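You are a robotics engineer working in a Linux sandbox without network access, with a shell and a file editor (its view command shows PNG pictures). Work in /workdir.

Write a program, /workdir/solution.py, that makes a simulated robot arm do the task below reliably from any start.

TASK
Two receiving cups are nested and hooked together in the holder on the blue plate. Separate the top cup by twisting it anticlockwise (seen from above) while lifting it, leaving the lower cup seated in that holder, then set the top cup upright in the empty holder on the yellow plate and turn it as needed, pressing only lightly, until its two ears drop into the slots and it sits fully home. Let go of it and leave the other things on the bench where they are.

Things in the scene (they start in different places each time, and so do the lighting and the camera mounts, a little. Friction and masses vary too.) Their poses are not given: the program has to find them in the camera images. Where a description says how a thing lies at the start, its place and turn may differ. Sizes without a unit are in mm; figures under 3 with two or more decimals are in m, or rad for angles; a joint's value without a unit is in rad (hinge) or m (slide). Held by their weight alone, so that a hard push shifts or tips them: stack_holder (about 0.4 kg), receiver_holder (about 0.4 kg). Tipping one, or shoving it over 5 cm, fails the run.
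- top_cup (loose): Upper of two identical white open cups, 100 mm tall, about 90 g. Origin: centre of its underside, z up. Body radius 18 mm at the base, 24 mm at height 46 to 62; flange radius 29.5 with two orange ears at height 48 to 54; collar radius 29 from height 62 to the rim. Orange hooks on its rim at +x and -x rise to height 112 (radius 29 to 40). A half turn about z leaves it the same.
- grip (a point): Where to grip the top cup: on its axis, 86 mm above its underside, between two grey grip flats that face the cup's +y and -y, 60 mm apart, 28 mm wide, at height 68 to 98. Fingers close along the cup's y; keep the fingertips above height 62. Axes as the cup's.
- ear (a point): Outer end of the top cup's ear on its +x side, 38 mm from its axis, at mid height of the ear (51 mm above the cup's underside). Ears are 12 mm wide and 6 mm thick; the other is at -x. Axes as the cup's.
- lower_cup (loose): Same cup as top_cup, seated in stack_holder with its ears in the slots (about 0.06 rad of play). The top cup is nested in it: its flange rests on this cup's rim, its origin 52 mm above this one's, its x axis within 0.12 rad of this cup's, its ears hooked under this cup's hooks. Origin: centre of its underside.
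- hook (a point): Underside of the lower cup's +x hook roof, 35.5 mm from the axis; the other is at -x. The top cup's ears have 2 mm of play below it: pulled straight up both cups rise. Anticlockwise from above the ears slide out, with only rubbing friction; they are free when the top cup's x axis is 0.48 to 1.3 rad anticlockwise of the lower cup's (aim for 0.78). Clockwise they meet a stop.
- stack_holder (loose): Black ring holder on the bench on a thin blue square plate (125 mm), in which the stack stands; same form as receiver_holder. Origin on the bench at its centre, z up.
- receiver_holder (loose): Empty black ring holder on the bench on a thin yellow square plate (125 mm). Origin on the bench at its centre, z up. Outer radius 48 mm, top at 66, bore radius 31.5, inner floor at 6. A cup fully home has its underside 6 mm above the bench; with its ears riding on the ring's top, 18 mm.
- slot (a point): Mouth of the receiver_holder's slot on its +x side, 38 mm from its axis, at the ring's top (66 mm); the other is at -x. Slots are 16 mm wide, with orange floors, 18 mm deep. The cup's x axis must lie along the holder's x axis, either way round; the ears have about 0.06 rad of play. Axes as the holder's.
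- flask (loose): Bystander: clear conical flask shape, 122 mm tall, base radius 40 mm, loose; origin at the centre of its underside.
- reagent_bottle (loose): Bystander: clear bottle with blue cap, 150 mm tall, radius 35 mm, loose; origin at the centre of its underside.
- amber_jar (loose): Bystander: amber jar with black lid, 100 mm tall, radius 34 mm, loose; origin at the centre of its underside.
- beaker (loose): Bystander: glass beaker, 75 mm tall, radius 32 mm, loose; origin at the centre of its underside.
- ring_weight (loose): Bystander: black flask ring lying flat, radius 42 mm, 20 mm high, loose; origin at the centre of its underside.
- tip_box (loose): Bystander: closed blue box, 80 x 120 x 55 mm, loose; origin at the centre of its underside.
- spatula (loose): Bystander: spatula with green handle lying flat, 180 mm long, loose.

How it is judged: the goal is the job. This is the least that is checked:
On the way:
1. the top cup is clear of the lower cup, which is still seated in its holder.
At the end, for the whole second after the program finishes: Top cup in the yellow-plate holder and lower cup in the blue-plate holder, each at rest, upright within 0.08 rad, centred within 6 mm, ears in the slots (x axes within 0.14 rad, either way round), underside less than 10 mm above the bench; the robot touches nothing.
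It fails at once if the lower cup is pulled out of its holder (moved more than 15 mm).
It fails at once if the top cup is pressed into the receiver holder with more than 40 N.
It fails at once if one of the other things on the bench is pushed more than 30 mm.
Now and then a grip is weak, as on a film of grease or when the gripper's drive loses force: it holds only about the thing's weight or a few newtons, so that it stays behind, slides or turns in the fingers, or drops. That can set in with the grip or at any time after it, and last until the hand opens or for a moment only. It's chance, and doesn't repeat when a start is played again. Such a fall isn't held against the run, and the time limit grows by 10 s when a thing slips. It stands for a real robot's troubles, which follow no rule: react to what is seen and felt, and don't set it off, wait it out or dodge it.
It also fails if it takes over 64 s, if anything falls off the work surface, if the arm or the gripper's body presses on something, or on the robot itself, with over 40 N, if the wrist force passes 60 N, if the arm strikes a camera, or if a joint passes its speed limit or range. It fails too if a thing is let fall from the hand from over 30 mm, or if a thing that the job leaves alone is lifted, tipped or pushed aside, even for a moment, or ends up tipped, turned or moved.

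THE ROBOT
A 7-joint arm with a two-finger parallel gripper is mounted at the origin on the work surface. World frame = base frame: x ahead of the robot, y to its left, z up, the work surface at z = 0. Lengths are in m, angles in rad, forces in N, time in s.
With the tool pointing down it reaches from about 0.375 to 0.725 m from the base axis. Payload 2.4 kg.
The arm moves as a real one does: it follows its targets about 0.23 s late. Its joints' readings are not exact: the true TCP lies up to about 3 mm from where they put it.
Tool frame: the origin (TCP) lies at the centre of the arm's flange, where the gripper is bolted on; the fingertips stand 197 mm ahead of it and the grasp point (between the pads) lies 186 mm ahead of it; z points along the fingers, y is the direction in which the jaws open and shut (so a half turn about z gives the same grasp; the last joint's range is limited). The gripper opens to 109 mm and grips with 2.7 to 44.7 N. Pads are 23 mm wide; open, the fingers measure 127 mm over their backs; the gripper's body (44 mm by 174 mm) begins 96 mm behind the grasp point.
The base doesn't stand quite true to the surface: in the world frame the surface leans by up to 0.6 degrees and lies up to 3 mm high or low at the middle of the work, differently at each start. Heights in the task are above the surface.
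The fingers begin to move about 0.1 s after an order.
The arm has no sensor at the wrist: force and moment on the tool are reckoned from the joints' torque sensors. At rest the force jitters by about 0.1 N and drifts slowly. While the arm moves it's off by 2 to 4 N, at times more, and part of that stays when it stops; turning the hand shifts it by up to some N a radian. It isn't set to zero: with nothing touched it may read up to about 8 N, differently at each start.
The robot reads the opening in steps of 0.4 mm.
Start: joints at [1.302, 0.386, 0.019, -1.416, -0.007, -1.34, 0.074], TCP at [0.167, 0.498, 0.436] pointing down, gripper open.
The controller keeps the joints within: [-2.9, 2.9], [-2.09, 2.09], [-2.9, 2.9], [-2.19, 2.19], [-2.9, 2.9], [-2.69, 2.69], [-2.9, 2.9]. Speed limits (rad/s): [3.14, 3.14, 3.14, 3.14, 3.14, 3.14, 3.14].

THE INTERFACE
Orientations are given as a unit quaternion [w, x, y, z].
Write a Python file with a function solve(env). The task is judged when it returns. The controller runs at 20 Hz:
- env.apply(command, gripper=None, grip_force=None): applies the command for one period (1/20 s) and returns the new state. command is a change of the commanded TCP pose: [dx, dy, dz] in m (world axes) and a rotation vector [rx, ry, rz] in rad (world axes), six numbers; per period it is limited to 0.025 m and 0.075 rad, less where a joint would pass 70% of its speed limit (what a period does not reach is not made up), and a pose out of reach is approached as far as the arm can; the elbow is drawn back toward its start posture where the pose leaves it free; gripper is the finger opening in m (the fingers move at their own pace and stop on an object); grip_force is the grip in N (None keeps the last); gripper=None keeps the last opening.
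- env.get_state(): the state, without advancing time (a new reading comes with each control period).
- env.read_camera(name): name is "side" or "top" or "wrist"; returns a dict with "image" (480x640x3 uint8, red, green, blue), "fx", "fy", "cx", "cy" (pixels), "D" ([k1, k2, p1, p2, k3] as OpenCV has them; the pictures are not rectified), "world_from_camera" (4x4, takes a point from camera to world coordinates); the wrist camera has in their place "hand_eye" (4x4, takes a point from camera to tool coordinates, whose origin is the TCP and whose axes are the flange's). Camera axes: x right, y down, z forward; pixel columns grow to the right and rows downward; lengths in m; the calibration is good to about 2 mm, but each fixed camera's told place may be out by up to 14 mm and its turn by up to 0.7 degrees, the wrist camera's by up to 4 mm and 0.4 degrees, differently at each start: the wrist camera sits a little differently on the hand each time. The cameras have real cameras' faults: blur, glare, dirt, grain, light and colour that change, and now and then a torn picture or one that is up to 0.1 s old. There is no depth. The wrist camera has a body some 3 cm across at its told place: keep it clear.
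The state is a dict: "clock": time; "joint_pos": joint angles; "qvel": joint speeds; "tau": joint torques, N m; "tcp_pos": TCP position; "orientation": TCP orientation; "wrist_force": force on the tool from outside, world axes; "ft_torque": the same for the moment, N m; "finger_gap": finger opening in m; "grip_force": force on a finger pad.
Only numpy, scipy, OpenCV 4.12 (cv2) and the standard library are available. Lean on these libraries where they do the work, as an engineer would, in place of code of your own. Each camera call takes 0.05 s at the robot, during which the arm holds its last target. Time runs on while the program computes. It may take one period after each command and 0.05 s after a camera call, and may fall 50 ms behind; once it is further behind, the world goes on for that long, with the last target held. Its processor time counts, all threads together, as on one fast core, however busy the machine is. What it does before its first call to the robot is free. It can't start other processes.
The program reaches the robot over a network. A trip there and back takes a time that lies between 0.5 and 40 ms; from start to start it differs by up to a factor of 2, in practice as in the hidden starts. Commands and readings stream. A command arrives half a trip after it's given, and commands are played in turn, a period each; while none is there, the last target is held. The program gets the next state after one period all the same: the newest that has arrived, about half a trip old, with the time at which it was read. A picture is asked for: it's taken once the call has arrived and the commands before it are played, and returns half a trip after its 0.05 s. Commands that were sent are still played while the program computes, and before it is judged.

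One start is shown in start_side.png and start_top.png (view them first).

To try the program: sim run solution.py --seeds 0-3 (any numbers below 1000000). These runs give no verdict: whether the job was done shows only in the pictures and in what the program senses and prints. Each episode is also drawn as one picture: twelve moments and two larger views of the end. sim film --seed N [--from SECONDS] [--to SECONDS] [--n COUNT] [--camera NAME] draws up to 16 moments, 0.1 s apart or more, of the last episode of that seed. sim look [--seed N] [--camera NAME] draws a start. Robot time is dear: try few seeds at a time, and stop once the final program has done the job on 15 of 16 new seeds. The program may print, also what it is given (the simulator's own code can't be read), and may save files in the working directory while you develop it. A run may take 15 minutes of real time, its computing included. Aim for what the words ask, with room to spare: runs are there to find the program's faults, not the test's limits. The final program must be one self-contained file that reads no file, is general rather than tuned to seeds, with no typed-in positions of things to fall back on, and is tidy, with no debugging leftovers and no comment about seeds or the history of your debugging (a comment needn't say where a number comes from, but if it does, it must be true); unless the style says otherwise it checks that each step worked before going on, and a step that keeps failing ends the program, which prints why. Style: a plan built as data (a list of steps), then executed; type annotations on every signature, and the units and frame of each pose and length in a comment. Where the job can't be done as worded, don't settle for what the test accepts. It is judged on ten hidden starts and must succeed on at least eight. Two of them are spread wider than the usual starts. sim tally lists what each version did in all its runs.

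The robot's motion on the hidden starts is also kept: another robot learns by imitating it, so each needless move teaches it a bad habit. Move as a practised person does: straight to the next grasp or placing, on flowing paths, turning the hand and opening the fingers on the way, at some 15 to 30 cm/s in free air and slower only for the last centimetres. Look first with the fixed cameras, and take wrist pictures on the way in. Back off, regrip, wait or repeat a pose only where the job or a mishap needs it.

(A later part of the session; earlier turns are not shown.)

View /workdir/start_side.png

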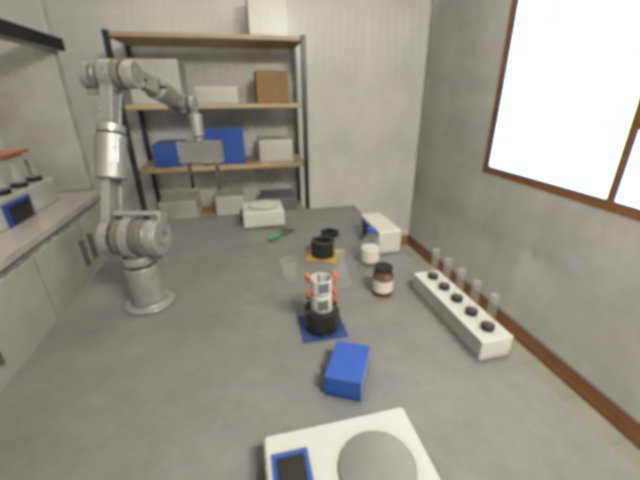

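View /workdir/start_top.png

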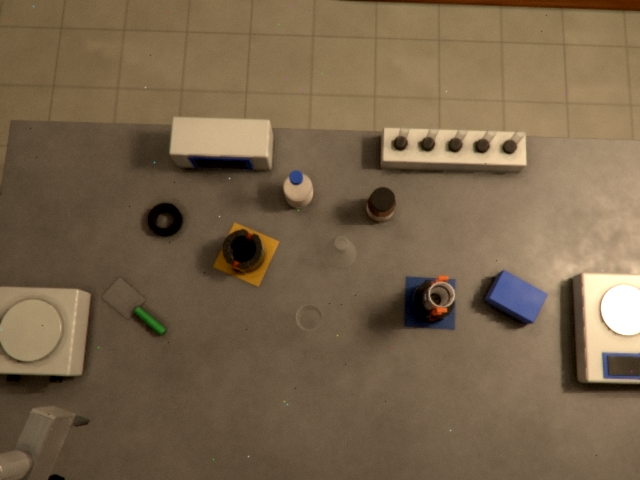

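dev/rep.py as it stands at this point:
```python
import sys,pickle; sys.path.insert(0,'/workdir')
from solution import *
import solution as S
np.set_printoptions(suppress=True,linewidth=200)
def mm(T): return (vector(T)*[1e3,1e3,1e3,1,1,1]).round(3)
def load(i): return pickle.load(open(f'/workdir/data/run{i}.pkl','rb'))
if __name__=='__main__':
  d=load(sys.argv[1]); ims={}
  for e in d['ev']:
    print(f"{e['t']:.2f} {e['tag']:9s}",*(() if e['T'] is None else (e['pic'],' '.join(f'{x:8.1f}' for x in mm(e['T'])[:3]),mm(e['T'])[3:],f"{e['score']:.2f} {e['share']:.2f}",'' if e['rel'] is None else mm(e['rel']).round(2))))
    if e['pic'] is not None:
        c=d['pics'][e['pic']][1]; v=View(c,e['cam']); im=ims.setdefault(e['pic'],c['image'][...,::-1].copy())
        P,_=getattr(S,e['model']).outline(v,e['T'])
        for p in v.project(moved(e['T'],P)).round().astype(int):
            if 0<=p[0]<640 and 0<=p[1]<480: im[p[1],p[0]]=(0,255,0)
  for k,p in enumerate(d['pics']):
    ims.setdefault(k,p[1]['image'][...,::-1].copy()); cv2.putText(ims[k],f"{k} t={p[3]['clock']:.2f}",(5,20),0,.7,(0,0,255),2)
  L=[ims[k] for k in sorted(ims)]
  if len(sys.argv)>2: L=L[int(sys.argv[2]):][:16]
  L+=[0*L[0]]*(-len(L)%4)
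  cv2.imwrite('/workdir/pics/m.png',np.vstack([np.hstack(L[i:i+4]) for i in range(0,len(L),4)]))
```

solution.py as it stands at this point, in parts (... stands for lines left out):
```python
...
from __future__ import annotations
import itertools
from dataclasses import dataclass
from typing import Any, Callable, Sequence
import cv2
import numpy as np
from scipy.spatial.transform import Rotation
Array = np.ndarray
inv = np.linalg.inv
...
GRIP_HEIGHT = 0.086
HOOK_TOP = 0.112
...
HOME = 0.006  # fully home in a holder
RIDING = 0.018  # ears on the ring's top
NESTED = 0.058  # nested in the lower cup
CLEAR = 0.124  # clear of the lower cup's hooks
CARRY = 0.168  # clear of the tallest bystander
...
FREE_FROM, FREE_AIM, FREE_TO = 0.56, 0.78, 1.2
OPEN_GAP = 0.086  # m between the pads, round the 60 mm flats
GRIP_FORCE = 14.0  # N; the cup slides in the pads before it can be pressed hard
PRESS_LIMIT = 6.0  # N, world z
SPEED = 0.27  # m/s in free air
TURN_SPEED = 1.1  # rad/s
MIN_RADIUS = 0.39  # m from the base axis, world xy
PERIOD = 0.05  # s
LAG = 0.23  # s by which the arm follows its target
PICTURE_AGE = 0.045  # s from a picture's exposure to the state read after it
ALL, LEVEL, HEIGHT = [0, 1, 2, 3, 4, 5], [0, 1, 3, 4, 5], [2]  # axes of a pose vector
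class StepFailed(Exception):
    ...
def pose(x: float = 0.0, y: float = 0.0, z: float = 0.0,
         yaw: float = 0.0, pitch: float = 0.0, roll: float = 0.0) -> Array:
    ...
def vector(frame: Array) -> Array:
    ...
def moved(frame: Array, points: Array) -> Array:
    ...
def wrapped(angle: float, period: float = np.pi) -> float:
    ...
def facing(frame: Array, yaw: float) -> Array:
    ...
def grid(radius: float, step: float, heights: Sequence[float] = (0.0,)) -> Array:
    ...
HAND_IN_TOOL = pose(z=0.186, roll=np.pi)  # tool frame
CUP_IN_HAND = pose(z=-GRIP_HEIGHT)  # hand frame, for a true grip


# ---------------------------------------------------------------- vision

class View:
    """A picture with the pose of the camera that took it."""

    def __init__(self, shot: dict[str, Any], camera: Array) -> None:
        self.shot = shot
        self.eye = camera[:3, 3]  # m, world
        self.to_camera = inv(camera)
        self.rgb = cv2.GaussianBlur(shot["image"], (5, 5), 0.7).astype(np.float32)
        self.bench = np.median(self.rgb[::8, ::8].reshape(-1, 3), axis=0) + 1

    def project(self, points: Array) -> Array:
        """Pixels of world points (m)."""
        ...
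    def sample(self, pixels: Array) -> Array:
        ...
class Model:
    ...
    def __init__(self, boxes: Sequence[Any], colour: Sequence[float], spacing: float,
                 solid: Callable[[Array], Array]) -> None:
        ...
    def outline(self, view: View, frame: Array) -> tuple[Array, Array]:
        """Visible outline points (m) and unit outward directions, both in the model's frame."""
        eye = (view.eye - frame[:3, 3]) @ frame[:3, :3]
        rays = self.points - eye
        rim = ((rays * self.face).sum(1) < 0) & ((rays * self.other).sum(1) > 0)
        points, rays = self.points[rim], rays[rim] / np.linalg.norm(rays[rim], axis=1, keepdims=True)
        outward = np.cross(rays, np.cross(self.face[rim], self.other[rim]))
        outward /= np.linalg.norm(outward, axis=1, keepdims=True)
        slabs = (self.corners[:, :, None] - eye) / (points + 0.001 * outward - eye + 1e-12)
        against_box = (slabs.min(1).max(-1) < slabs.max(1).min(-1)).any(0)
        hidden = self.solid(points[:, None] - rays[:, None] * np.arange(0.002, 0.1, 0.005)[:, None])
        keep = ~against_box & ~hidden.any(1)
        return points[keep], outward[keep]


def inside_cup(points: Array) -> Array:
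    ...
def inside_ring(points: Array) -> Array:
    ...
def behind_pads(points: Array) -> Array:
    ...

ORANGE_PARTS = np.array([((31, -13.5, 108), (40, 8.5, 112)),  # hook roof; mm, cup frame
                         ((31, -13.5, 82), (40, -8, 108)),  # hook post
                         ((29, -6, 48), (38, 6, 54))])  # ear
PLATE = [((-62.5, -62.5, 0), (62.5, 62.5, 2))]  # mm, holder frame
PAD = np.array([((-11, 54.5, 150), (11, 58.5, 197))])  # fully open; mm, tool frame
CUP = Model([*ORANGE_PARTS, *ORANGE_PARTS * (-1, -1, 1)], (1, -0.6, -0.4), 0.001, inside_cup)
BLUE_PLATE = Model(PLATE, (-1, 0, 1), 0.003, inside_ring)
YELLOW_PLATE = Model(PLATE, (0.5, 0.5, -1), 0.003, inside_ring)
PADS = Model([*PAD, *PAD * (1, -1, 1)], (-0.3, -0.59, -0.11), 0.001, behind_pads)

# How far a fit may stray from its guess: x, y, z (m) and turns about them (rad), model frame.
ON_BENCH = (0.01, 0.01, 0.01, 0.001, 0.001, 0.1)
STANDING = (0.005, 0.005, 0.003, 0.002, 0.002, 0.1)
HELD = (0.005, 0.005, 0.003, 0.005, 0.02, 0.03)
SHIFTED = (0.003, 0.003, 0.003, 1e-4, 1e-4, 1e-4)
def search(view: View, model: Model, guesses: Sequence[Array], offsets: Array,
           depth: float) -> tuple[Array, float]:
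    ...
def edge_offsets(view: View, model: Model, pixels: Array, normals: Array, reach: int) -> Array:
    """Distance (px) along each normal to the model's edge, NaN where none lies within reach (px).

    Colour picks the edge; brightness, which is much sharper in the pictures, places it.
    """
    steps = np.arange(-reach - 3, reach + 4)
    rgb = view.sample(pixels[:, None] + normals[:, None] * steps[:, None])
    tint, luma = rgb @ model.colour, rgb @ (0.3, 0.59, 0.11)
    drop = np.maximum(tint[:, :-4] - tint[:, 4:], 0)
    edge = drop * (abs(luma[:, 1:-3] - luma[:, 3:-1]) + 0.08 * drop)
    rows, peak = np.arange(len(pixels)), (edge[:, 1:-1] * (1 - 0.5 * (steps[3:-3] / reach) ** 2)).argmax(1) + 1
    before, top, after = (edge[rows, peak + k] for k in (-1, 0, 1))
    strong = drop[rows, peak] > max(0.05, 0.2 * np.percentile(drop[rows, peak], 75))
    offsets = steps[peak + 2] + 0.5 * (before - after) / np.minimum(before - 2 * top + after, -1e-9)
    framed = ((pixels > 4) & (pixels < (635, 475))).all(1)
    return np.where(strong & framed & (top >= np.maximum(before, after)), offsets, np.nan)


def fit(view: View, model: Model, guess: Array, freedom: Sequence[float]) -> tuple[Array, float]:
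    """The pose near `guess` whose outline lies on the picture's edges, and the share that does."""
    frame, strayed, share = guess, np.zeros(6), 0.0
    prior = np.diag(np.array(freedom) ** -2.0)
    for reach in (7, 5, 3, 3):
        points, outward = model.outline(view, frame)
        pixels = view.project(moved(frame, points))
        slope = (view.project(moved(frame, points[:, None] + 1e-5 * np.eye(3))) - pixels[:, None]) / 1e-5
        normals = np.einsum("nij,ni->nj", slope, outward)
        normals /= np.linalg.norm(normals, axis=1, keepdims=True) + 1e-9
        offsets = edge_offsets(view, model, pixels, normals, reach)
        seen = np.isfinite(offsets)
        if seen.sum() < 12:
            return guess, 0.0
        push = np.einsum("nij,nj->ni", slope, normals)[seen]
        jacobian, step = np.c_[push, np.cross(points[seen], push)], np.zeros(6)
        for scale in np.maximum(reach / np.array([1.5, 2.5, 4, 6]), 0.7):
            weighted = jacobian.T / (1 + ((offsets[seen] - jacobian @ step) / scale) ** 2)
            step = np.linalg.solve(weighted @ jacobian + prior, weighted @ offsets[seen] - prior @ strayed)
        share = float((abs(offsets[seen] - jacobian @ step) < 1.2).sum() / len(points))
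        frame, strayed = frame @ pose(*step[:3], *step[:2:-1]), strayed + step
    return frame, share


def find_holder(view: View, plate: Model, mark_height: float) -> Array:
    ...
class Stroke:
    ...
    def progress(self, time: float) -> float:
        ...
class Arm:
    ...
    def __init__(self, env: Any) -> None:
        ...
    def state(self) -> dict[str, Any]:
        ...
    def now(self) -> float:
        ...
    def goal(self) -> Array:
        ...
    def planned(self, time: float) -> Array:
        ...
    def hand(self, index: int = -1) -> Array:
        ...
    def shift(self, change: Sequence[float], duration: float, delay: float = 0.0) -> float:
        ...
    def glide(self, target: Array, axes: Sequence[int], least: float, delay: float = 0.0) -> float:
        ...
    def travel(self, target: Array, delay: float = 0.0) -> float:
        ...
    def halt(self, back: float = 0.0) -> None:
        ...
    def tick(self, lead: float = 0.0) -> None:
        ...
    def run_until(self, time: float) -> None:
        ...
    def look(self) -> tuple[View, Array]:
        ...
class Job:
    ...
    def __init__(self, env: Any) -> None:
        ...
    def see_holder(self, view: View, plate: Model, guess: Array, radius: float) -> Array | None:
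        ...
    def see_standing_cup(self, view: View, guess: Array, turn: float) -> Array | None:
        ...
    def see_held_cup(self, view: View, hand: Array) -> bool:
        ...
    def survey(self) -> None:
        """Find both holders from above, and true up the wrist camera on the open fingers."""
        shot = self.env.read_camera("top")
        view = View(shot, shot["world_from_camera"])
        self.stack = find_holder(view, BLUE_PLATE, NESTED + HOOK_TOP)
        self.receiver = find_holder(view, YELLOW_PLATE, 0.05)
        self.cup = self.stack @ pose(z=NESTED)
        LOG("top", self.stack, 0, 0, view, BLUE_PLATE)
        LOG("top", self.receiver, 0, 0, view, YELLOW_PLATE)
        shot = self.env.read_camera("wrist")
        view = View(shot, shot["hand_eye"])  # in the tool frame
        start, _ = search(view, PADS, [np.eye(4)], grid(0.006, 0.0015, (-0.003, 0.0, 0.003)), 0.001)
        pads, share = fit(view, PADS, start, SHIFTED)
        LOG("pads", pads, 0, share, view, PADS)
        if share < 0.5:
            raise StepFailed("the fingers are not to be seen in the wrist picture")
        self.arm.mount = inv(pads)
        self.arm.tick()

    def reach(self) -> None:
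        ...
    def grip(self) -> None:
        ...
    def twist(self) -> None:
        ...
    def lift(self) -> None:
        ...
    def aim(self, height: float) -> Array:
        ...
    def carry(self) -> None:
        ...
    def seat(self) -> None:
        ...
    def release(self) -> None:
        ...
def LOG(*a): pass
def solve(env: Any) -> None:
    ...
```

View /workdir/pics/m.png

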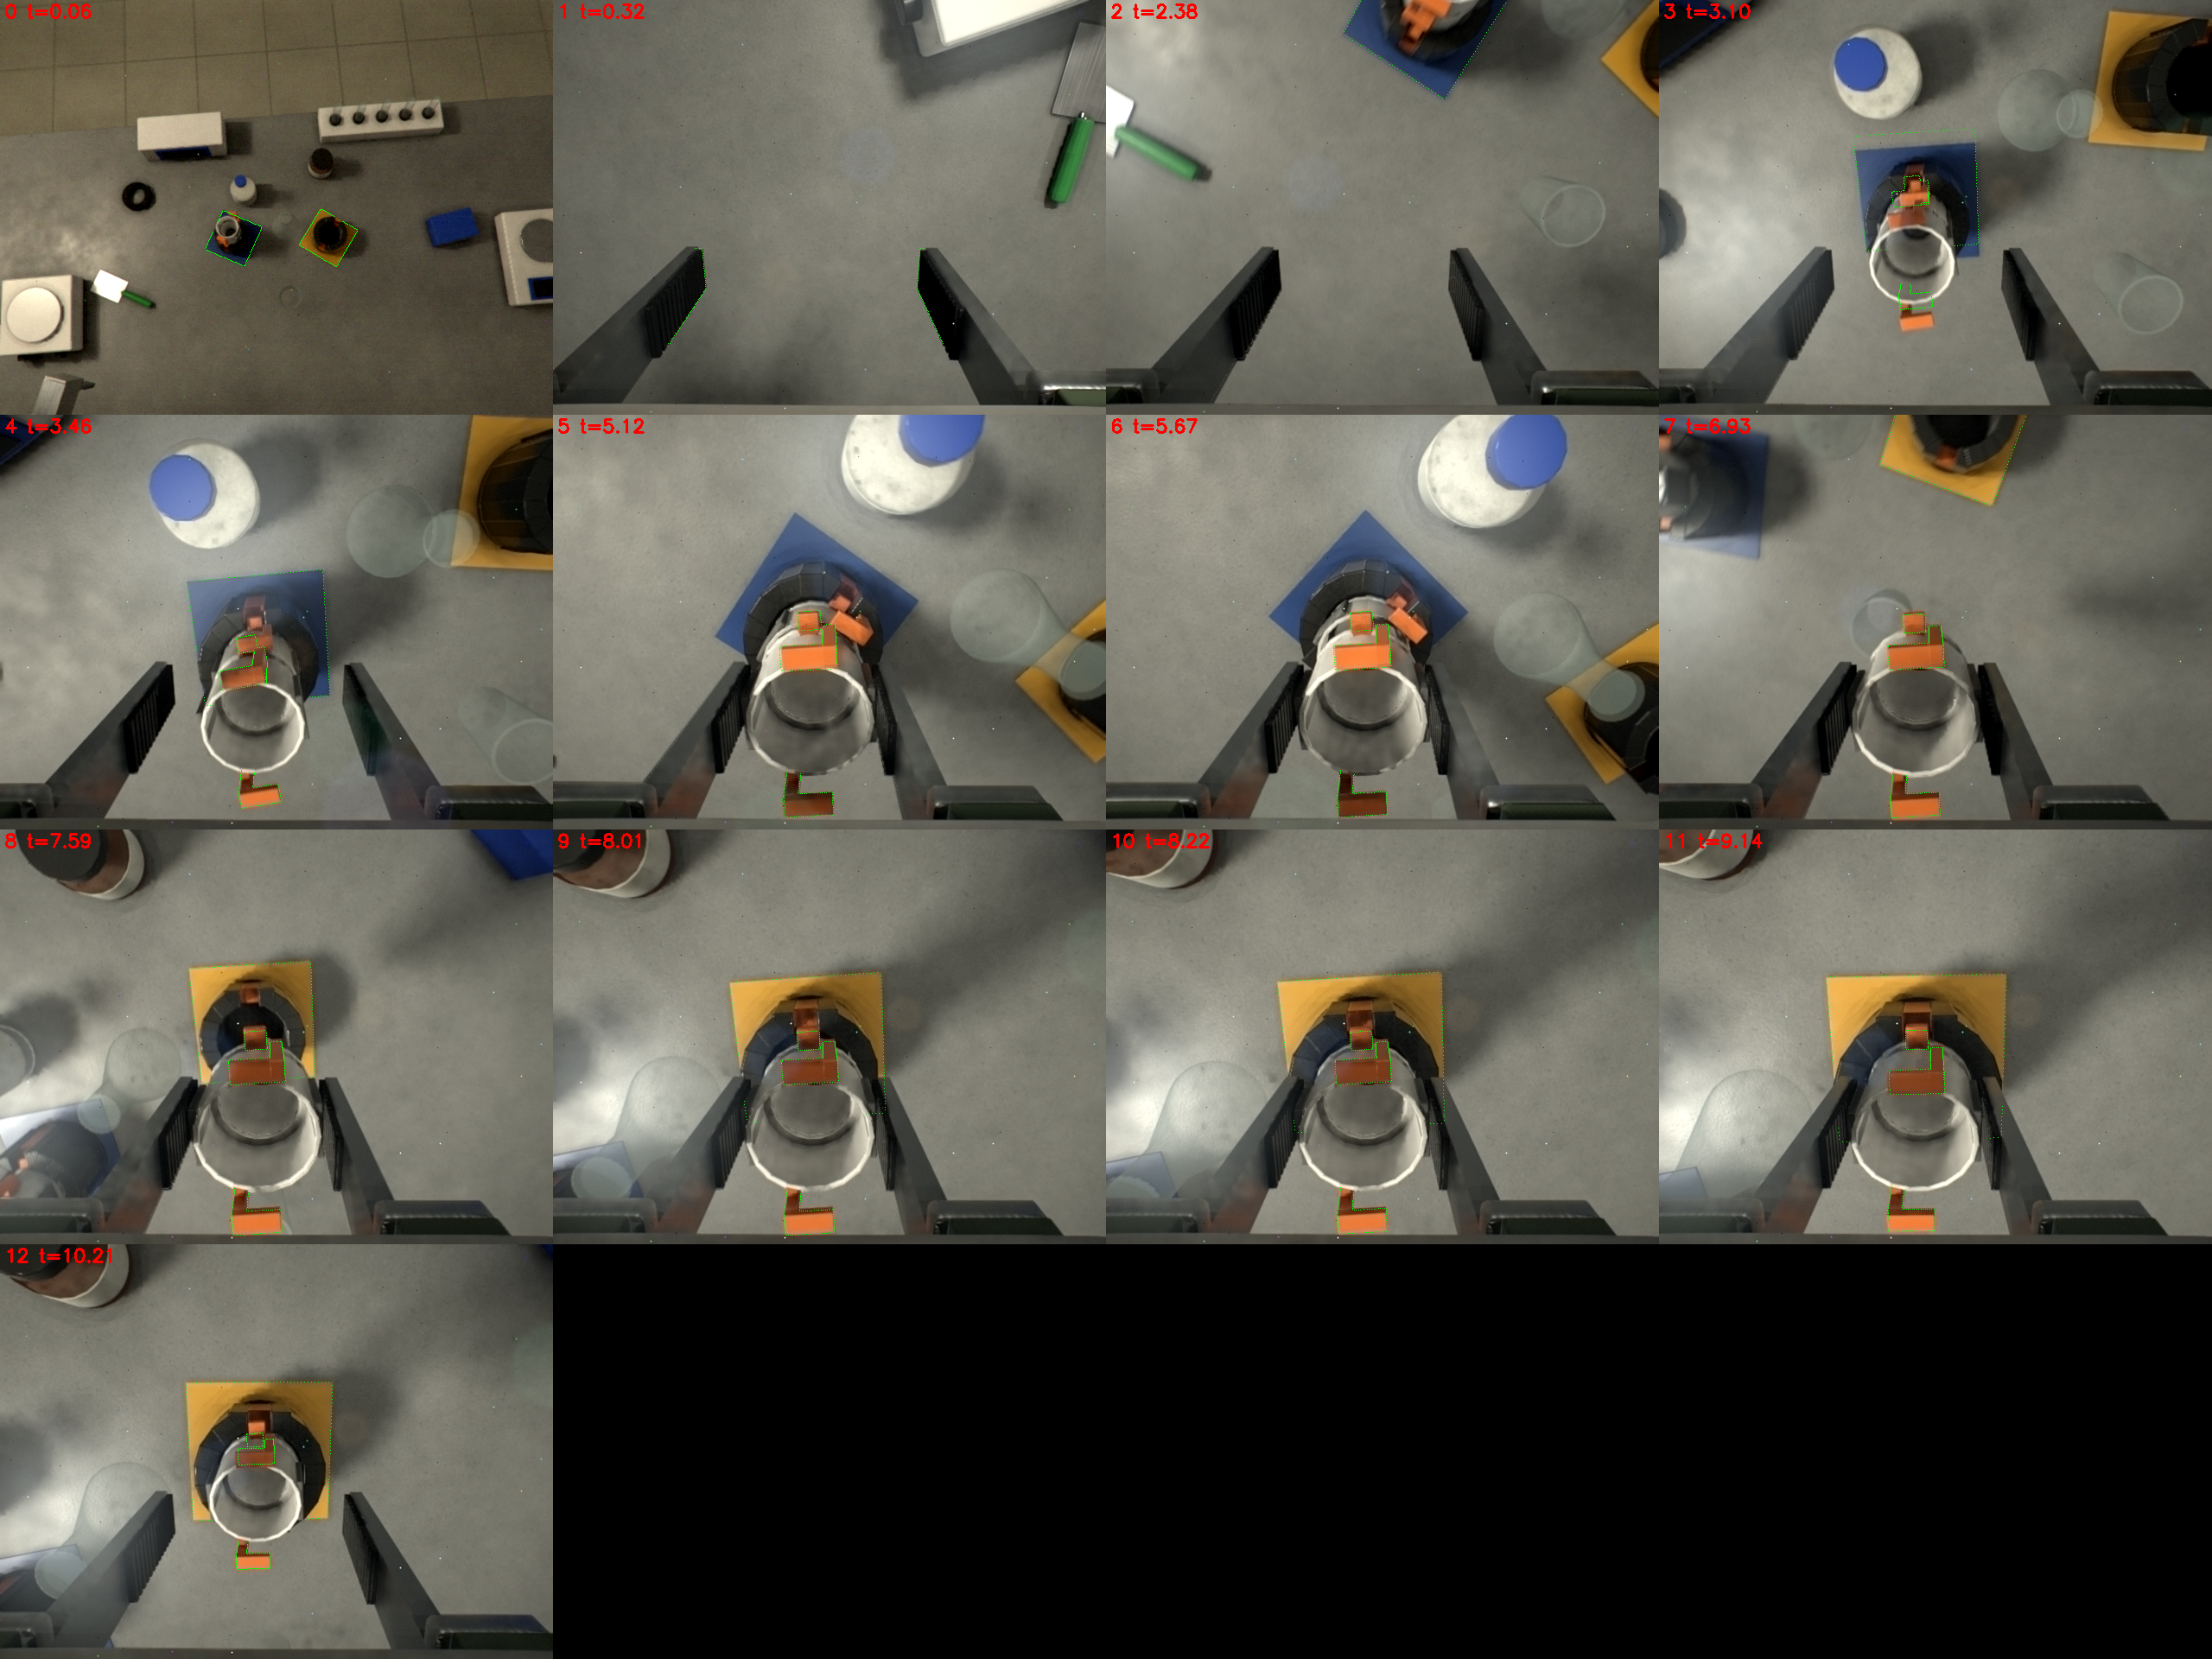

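```bash
cd /workdir; cat > dev/ba2.py <<'E'
from rep import *
from scipy.optimize import least_squares
items=[]
for i in (0,1,2,4,5,6,7):
    d=load(i)
    for e in d['ev']:
        if e['tag']=='held' and e['pic'] in (6,7,8,10): items.append([View(d['pics'][e['pic']][1],e['cam']),e['T'],e['T']@inv(e['rel']),i])
parts=ORANGE_PARTS.astype(float).copy()
def mk(g): return np.array([((g[0],g[1],g[2]),(g[3],g[4],112)),((g[5],g[1],g[6]),(g[3],g[7],g[2])),((g[8],-g[9],48),(g[10],g[9],54))])
g=np.array([31,-13.5,108,40,8.5,31,82,-8,29,6,38.]); free=[0,1,2,4,5,6,7,8,9,10]
for it in range(4):
    p=mk(g); m=Model([*p,*p*(-1,-1,1)],(1,-.6,-.4),.001,inside_cup); D=[]; sh=[]
    # derivative of every model point with respect to g
    for item in items:
        v=item[0]; item[1],s=fit(v,m,item[1],(.005,.005,.005,.03,.03,.03)); sh.append(s); T=item[1]
        P,o=m.outline(v,T); px=v.project(moved(T,P)); sl=(v.project(moved(T,P[:,None]+1e-5*np.eye(3)))-px[:,None])/1e-5
        n=np.einsum('nij,ni->nj',sl,o); n/=np.linalg.norm(n,axis=1,keepdims=True); off=edge_offsets(v,m,px,n,4); k=np.isfinite(off)
        push=np.einsum('nij,nj->ni',sl,n)[k]; P=P[k]
        own=((P[:,None]>=m.corners[:,0]-1e-7)&(P[:,None]<=m.corners[:,1]+1e-7)).all(2).argmax(1)
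        u=(P-m.corners[own,0])/(m.corners[own,1]-m.corners[own,0]); Jg=[]
        for f in free:
            h=g.copy(); h[f]+=.01; q=mk(h); c=np.sort(np.array([*q,*q*(-1,-1,1)]),axis=1)/1000
            Jg.append((((c[own,0]*(1-u)+c[own,1]*u)-P)*push).sum(1)/.01)
        D.append((np.array(Jg).T,np.c_[push,np.cross(P,push)],off[k],vector(inv(item[2])@T)))
    N=len(D); rows=[];rhs=[]
    for j,(Jg,J,off,rel) in enumerate(D):
        A=np.zeros((len(off),len(free)+6*N)); A[:,:len(free)]=Jg; A[:,len(free)+6*j:][:,:6]=J; rows.append(A); rhs.append(off)
    A=np.vstack(rows); b=np.concatenate(rhs); x=np.zeros(A.shape[1]); pr=np.diag(np.r_[np.ones(len(free)),np.ones(6*N)*100])
    for _ in range(6):
        W=A.T/(1+((b-A@x)/.7)**2); x=np.linalg.solve(W@A+pr,W@b)
    g[free]+=x[:len(free)]; print(g.round(2),np.mean(sh))
for item in items: print(item[3],mm(inv(item[2])@item[1]@pose(z=.086)))
ims=[]
for item in items[1::4][:6]:
    v,T=item[:2]; im=cv2.resize(v.shot['image'][200:470,240:360,::-1],None,fx=5,fy=5,interpolation=cv2.INTER_CUBIC)
    for p in v.project(moved(T,m.outline(v,T)[0])): cv2.circle(im,tuple(((p-(240,200)+.5)*5).astype(int).tolist()),2,(0,255,0),-1)
    ims.append(im)
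cv2.imwrite('/workdir/pics/m.png',np.hstack(ims[:4]))
# picture age
for i in (0,1,2,4,5,6,7):
    d=load(i); H=[e for e in d['ev'] if e['tag']=='holder']; out=[]
    for e in H:
        ref=H[2] if e['model']=='BLUE_PLATE' else H[-2]; n,c,a,b=d['pics'][e['pic']]
        v=(b['tcp_pos']-a['tcp_pos'])/(b['clock']-a['clock'])
        if np.linalg.norm(v)>.12: out.append(round(float((e['T'][:3,3]-ref['T'][:3,3])@v/(v@v)*1000)))
    print(i,round(b['clock']-a['clock'],3),out)
E
python3 dev/ba2.py
```

View /workdir/pics/m.png

```text
[ 31.05 -13.5  107.81  40.     8.41  32.05  79.48  -8.05  29.31   5.9   38.98] 0.6930122087484695
[ 31.13 -13.61 107.66  40.     8.33  32.01  78.27  -8.17  29.33   5.89  39.34] 0.7217356349246067
[ 31.16 -13.66 107.6   40.     8.31  32.05  77.55  -8.2   29.26   5.86  39.6 ] 0.724802294415884
[ 31.11 -13.68 107.62  40.     8.3   32.1   77.43  -8.21  29.29   5.86  39.71] 0.7257485067592438
0 [-2.585  0.308 -2.724 -0.006  0.031  0.033]
0 [-2.079  0.445 -1.762 -0.017  0.022  0.022]
0 [-1.74   0.12  -0.894 -0.007  0.022  0.029]
0 [-1.878  0.161 -1.526 -0.008  0.022  0.03 ]
1 [-3.53   0.542 -1.982 -0.007  0.018  0.009]
1 [-2.795  0.432 -0.929 -0.006  0.007  0.009]
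1 [-2.518  0.388 -0.417 -0.007  0.002  0.006]
1 [-2.609  0.403 -0.54  -0.007  0.002  0.008]
2 [-1.003  0.247 -2.403 -0.007  0.013  0.009]
2 [-0.857 -0.111 -1.888 -0.001  0.013  0.006]
2 [-1.093  0.055 -1.677 -0.002 -0.001  0.01 ]
2 [-1.41   0.17  -2.774 -0.006 -0.003  0.009]
4 [-3.146  0.495 -1.779  0.005  0.023  0.005]
4 [-1.909  0.068  0.942  0.008  0.026  0.002]
4 [-2.573  0.154 -0.55   0.006  0.007 -0.004]
4 [-2.962  0.162 -1.124  0.003  0.012 -0.003]
5 [-2.259  0.227 -2.718  0.005 -0.001  0.023]
5 [-1.594 -0.199 -0.43   0.01   0.023  0.016]
5 [-1.259 -0.236 -0.009  0.006  0.021  0.015]
5 [-1.448 -0.192 -0.544  0.006  0.021  0.016]
6 [-3.315  0.196 -0.65   0.005  0.01   0.022]
6 [-3.321  0.152  0.199 -0.004  0.017  0.024]
6 [-2.554 -0.017  1.516  0.002  0.011  0.018]
6 [-2.776  0.051  0.977  0.003  0.01   0.024]
7 [-2.298  0.148 -0.317  0.008  0.017  0.006]
7 [-1.304  0.025  1.727  0.009  0.019  0.006]
7 [-0.946 -0.093  2.204  0.008  0.02   0.007]
7 [-1.318 -0.039  1.059  0.009  0.023  0.006]
0 0.067 [15, -3, 0, 8, 6, 7]
1 0.067 [22, 3, 0, 17, 4, 13]
2 0.058 [5, -1, 0, 11, 5, 3]
4 0.067 [5, -1, 0, 10, 64, 4]
5 0.058 [7, 30, 0, 18, 12, 13]
6 0.067 [18, 1, 8, 5, -5]
7 0.067 [18, 2, 0, 11, 2, 12]
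```

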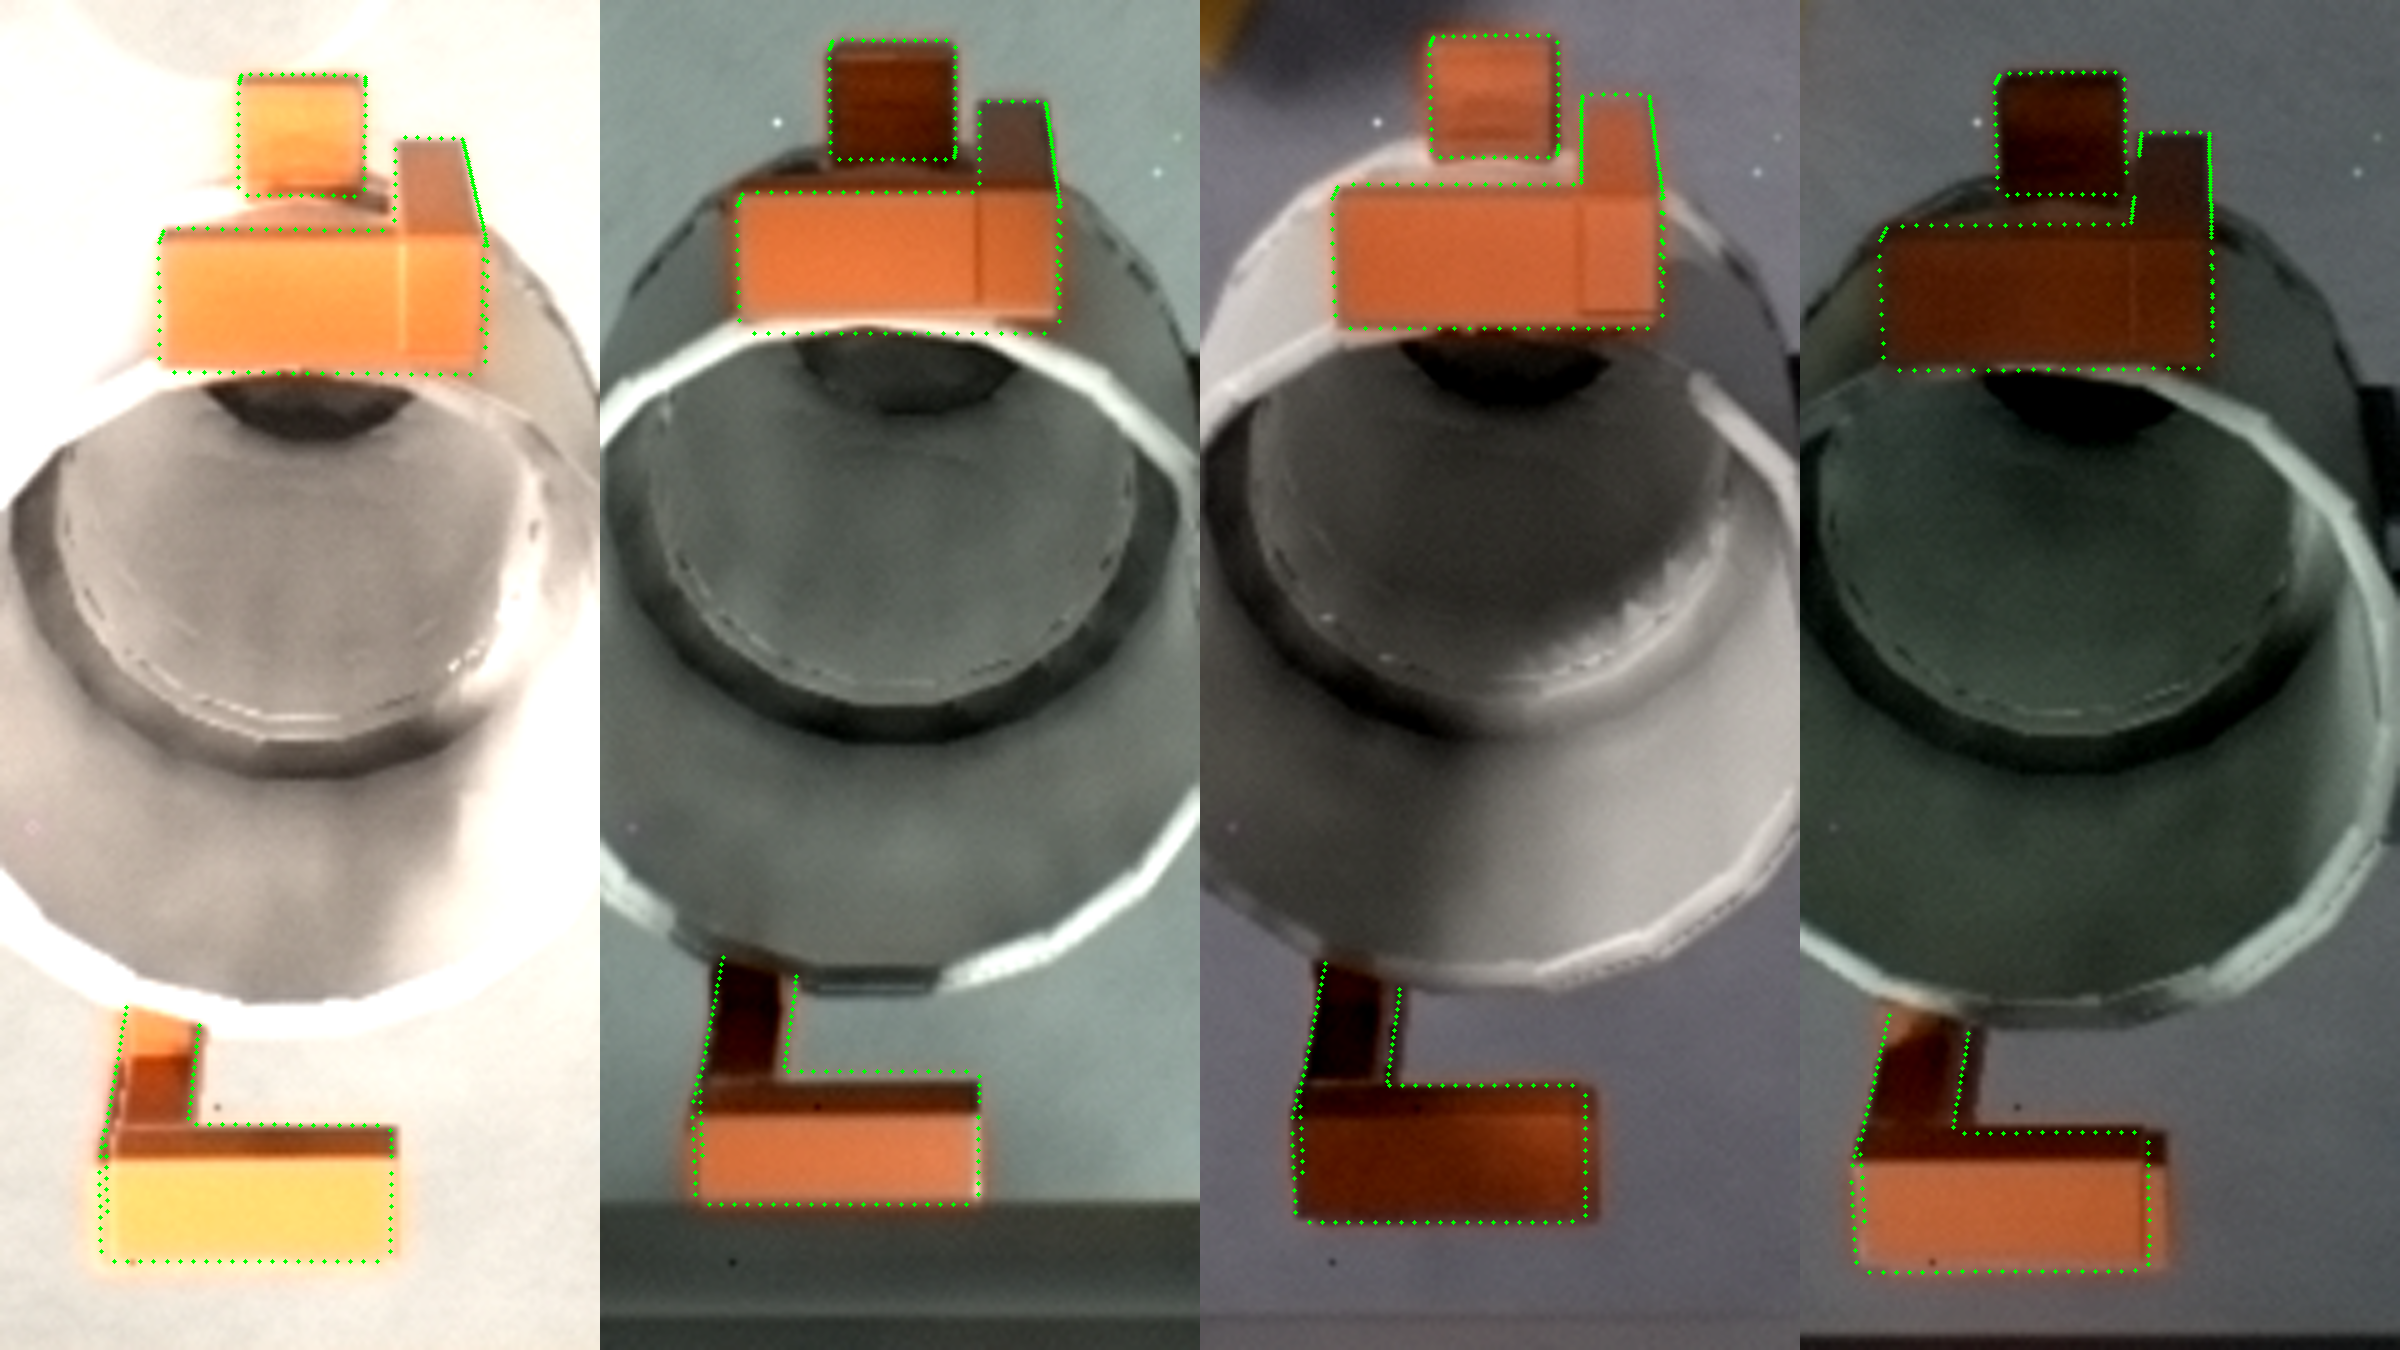

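```bash
cd /workdir; cat > dev/t.py <<'E'
from rep import *
from scipy.optimize import least_squares
R=[]
for i in range(9):
    d=load(i); e=[e for e in d['ev'] if e['tag']=='pads'][0]; c=d['pics'][1][1]
    g=c['image'][425:,250:390].astype(float).mean((1,2)); k=np.argmax(g[:-2]-g[2:]>.15*g[0])+425+2
    R.append((View(c,inv(e['T'])@c['hand_eye']),k))
f=lambda x:[v.project(np.array([[x[0],0,x[1]]]))[0,1]-k for v,k in R]
r=least_squares(f,[.02,.09]); print(r.x,r.fun.round(1),[k for v,k in R]); print(np.round(f([.017,.09]),1))
E
python3 dev/t.py
python3 - <<'E'
s=open('solution.py').read()
s=s.replace('''camera: Array) -> None:
        self.shot = shot
''','''camera: Array) -> None:
        self.shot = shot
        self.last_row = 475.0  # px; what lies below is not used
''')
s=s.replace("(pixels < (635, 475))","(pixels < (635, view.last_row))")
s=s.replace('''        keep = ~against_box & ~hidden.any(1)
''','''        keep = ~against_box & ~hidden.any(1)
        keep &= np.diff(np.cumsum(width).round(), prepend=0) > 0  # thin out foreshortened edges
''')
s=s.replace('''        outward /= np.linalg.norm(outward, axis=1, keepdims=True)
''','''        width = np.linalg.norm(outward, axis=1)
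        outward /= width[:, None]
''')
open('solution.py','w').write(s)
E
```

```text
[-47016.37360238  55210.56678342] [ 17.9   4.9  17.9  17.9 -21.1 -15.1 -25.1  17.9 -15.1] [np.int64(427), np.int64(440), np.int64(427), np.int64(427), np.int64(466), np.int64(460), np.int64(470), np.int64(427), np.int64(460)]
[ 40.2  -1.8  30.4  34.7  -4.7 -27.6  -5.7  31.5  -3. ]
```

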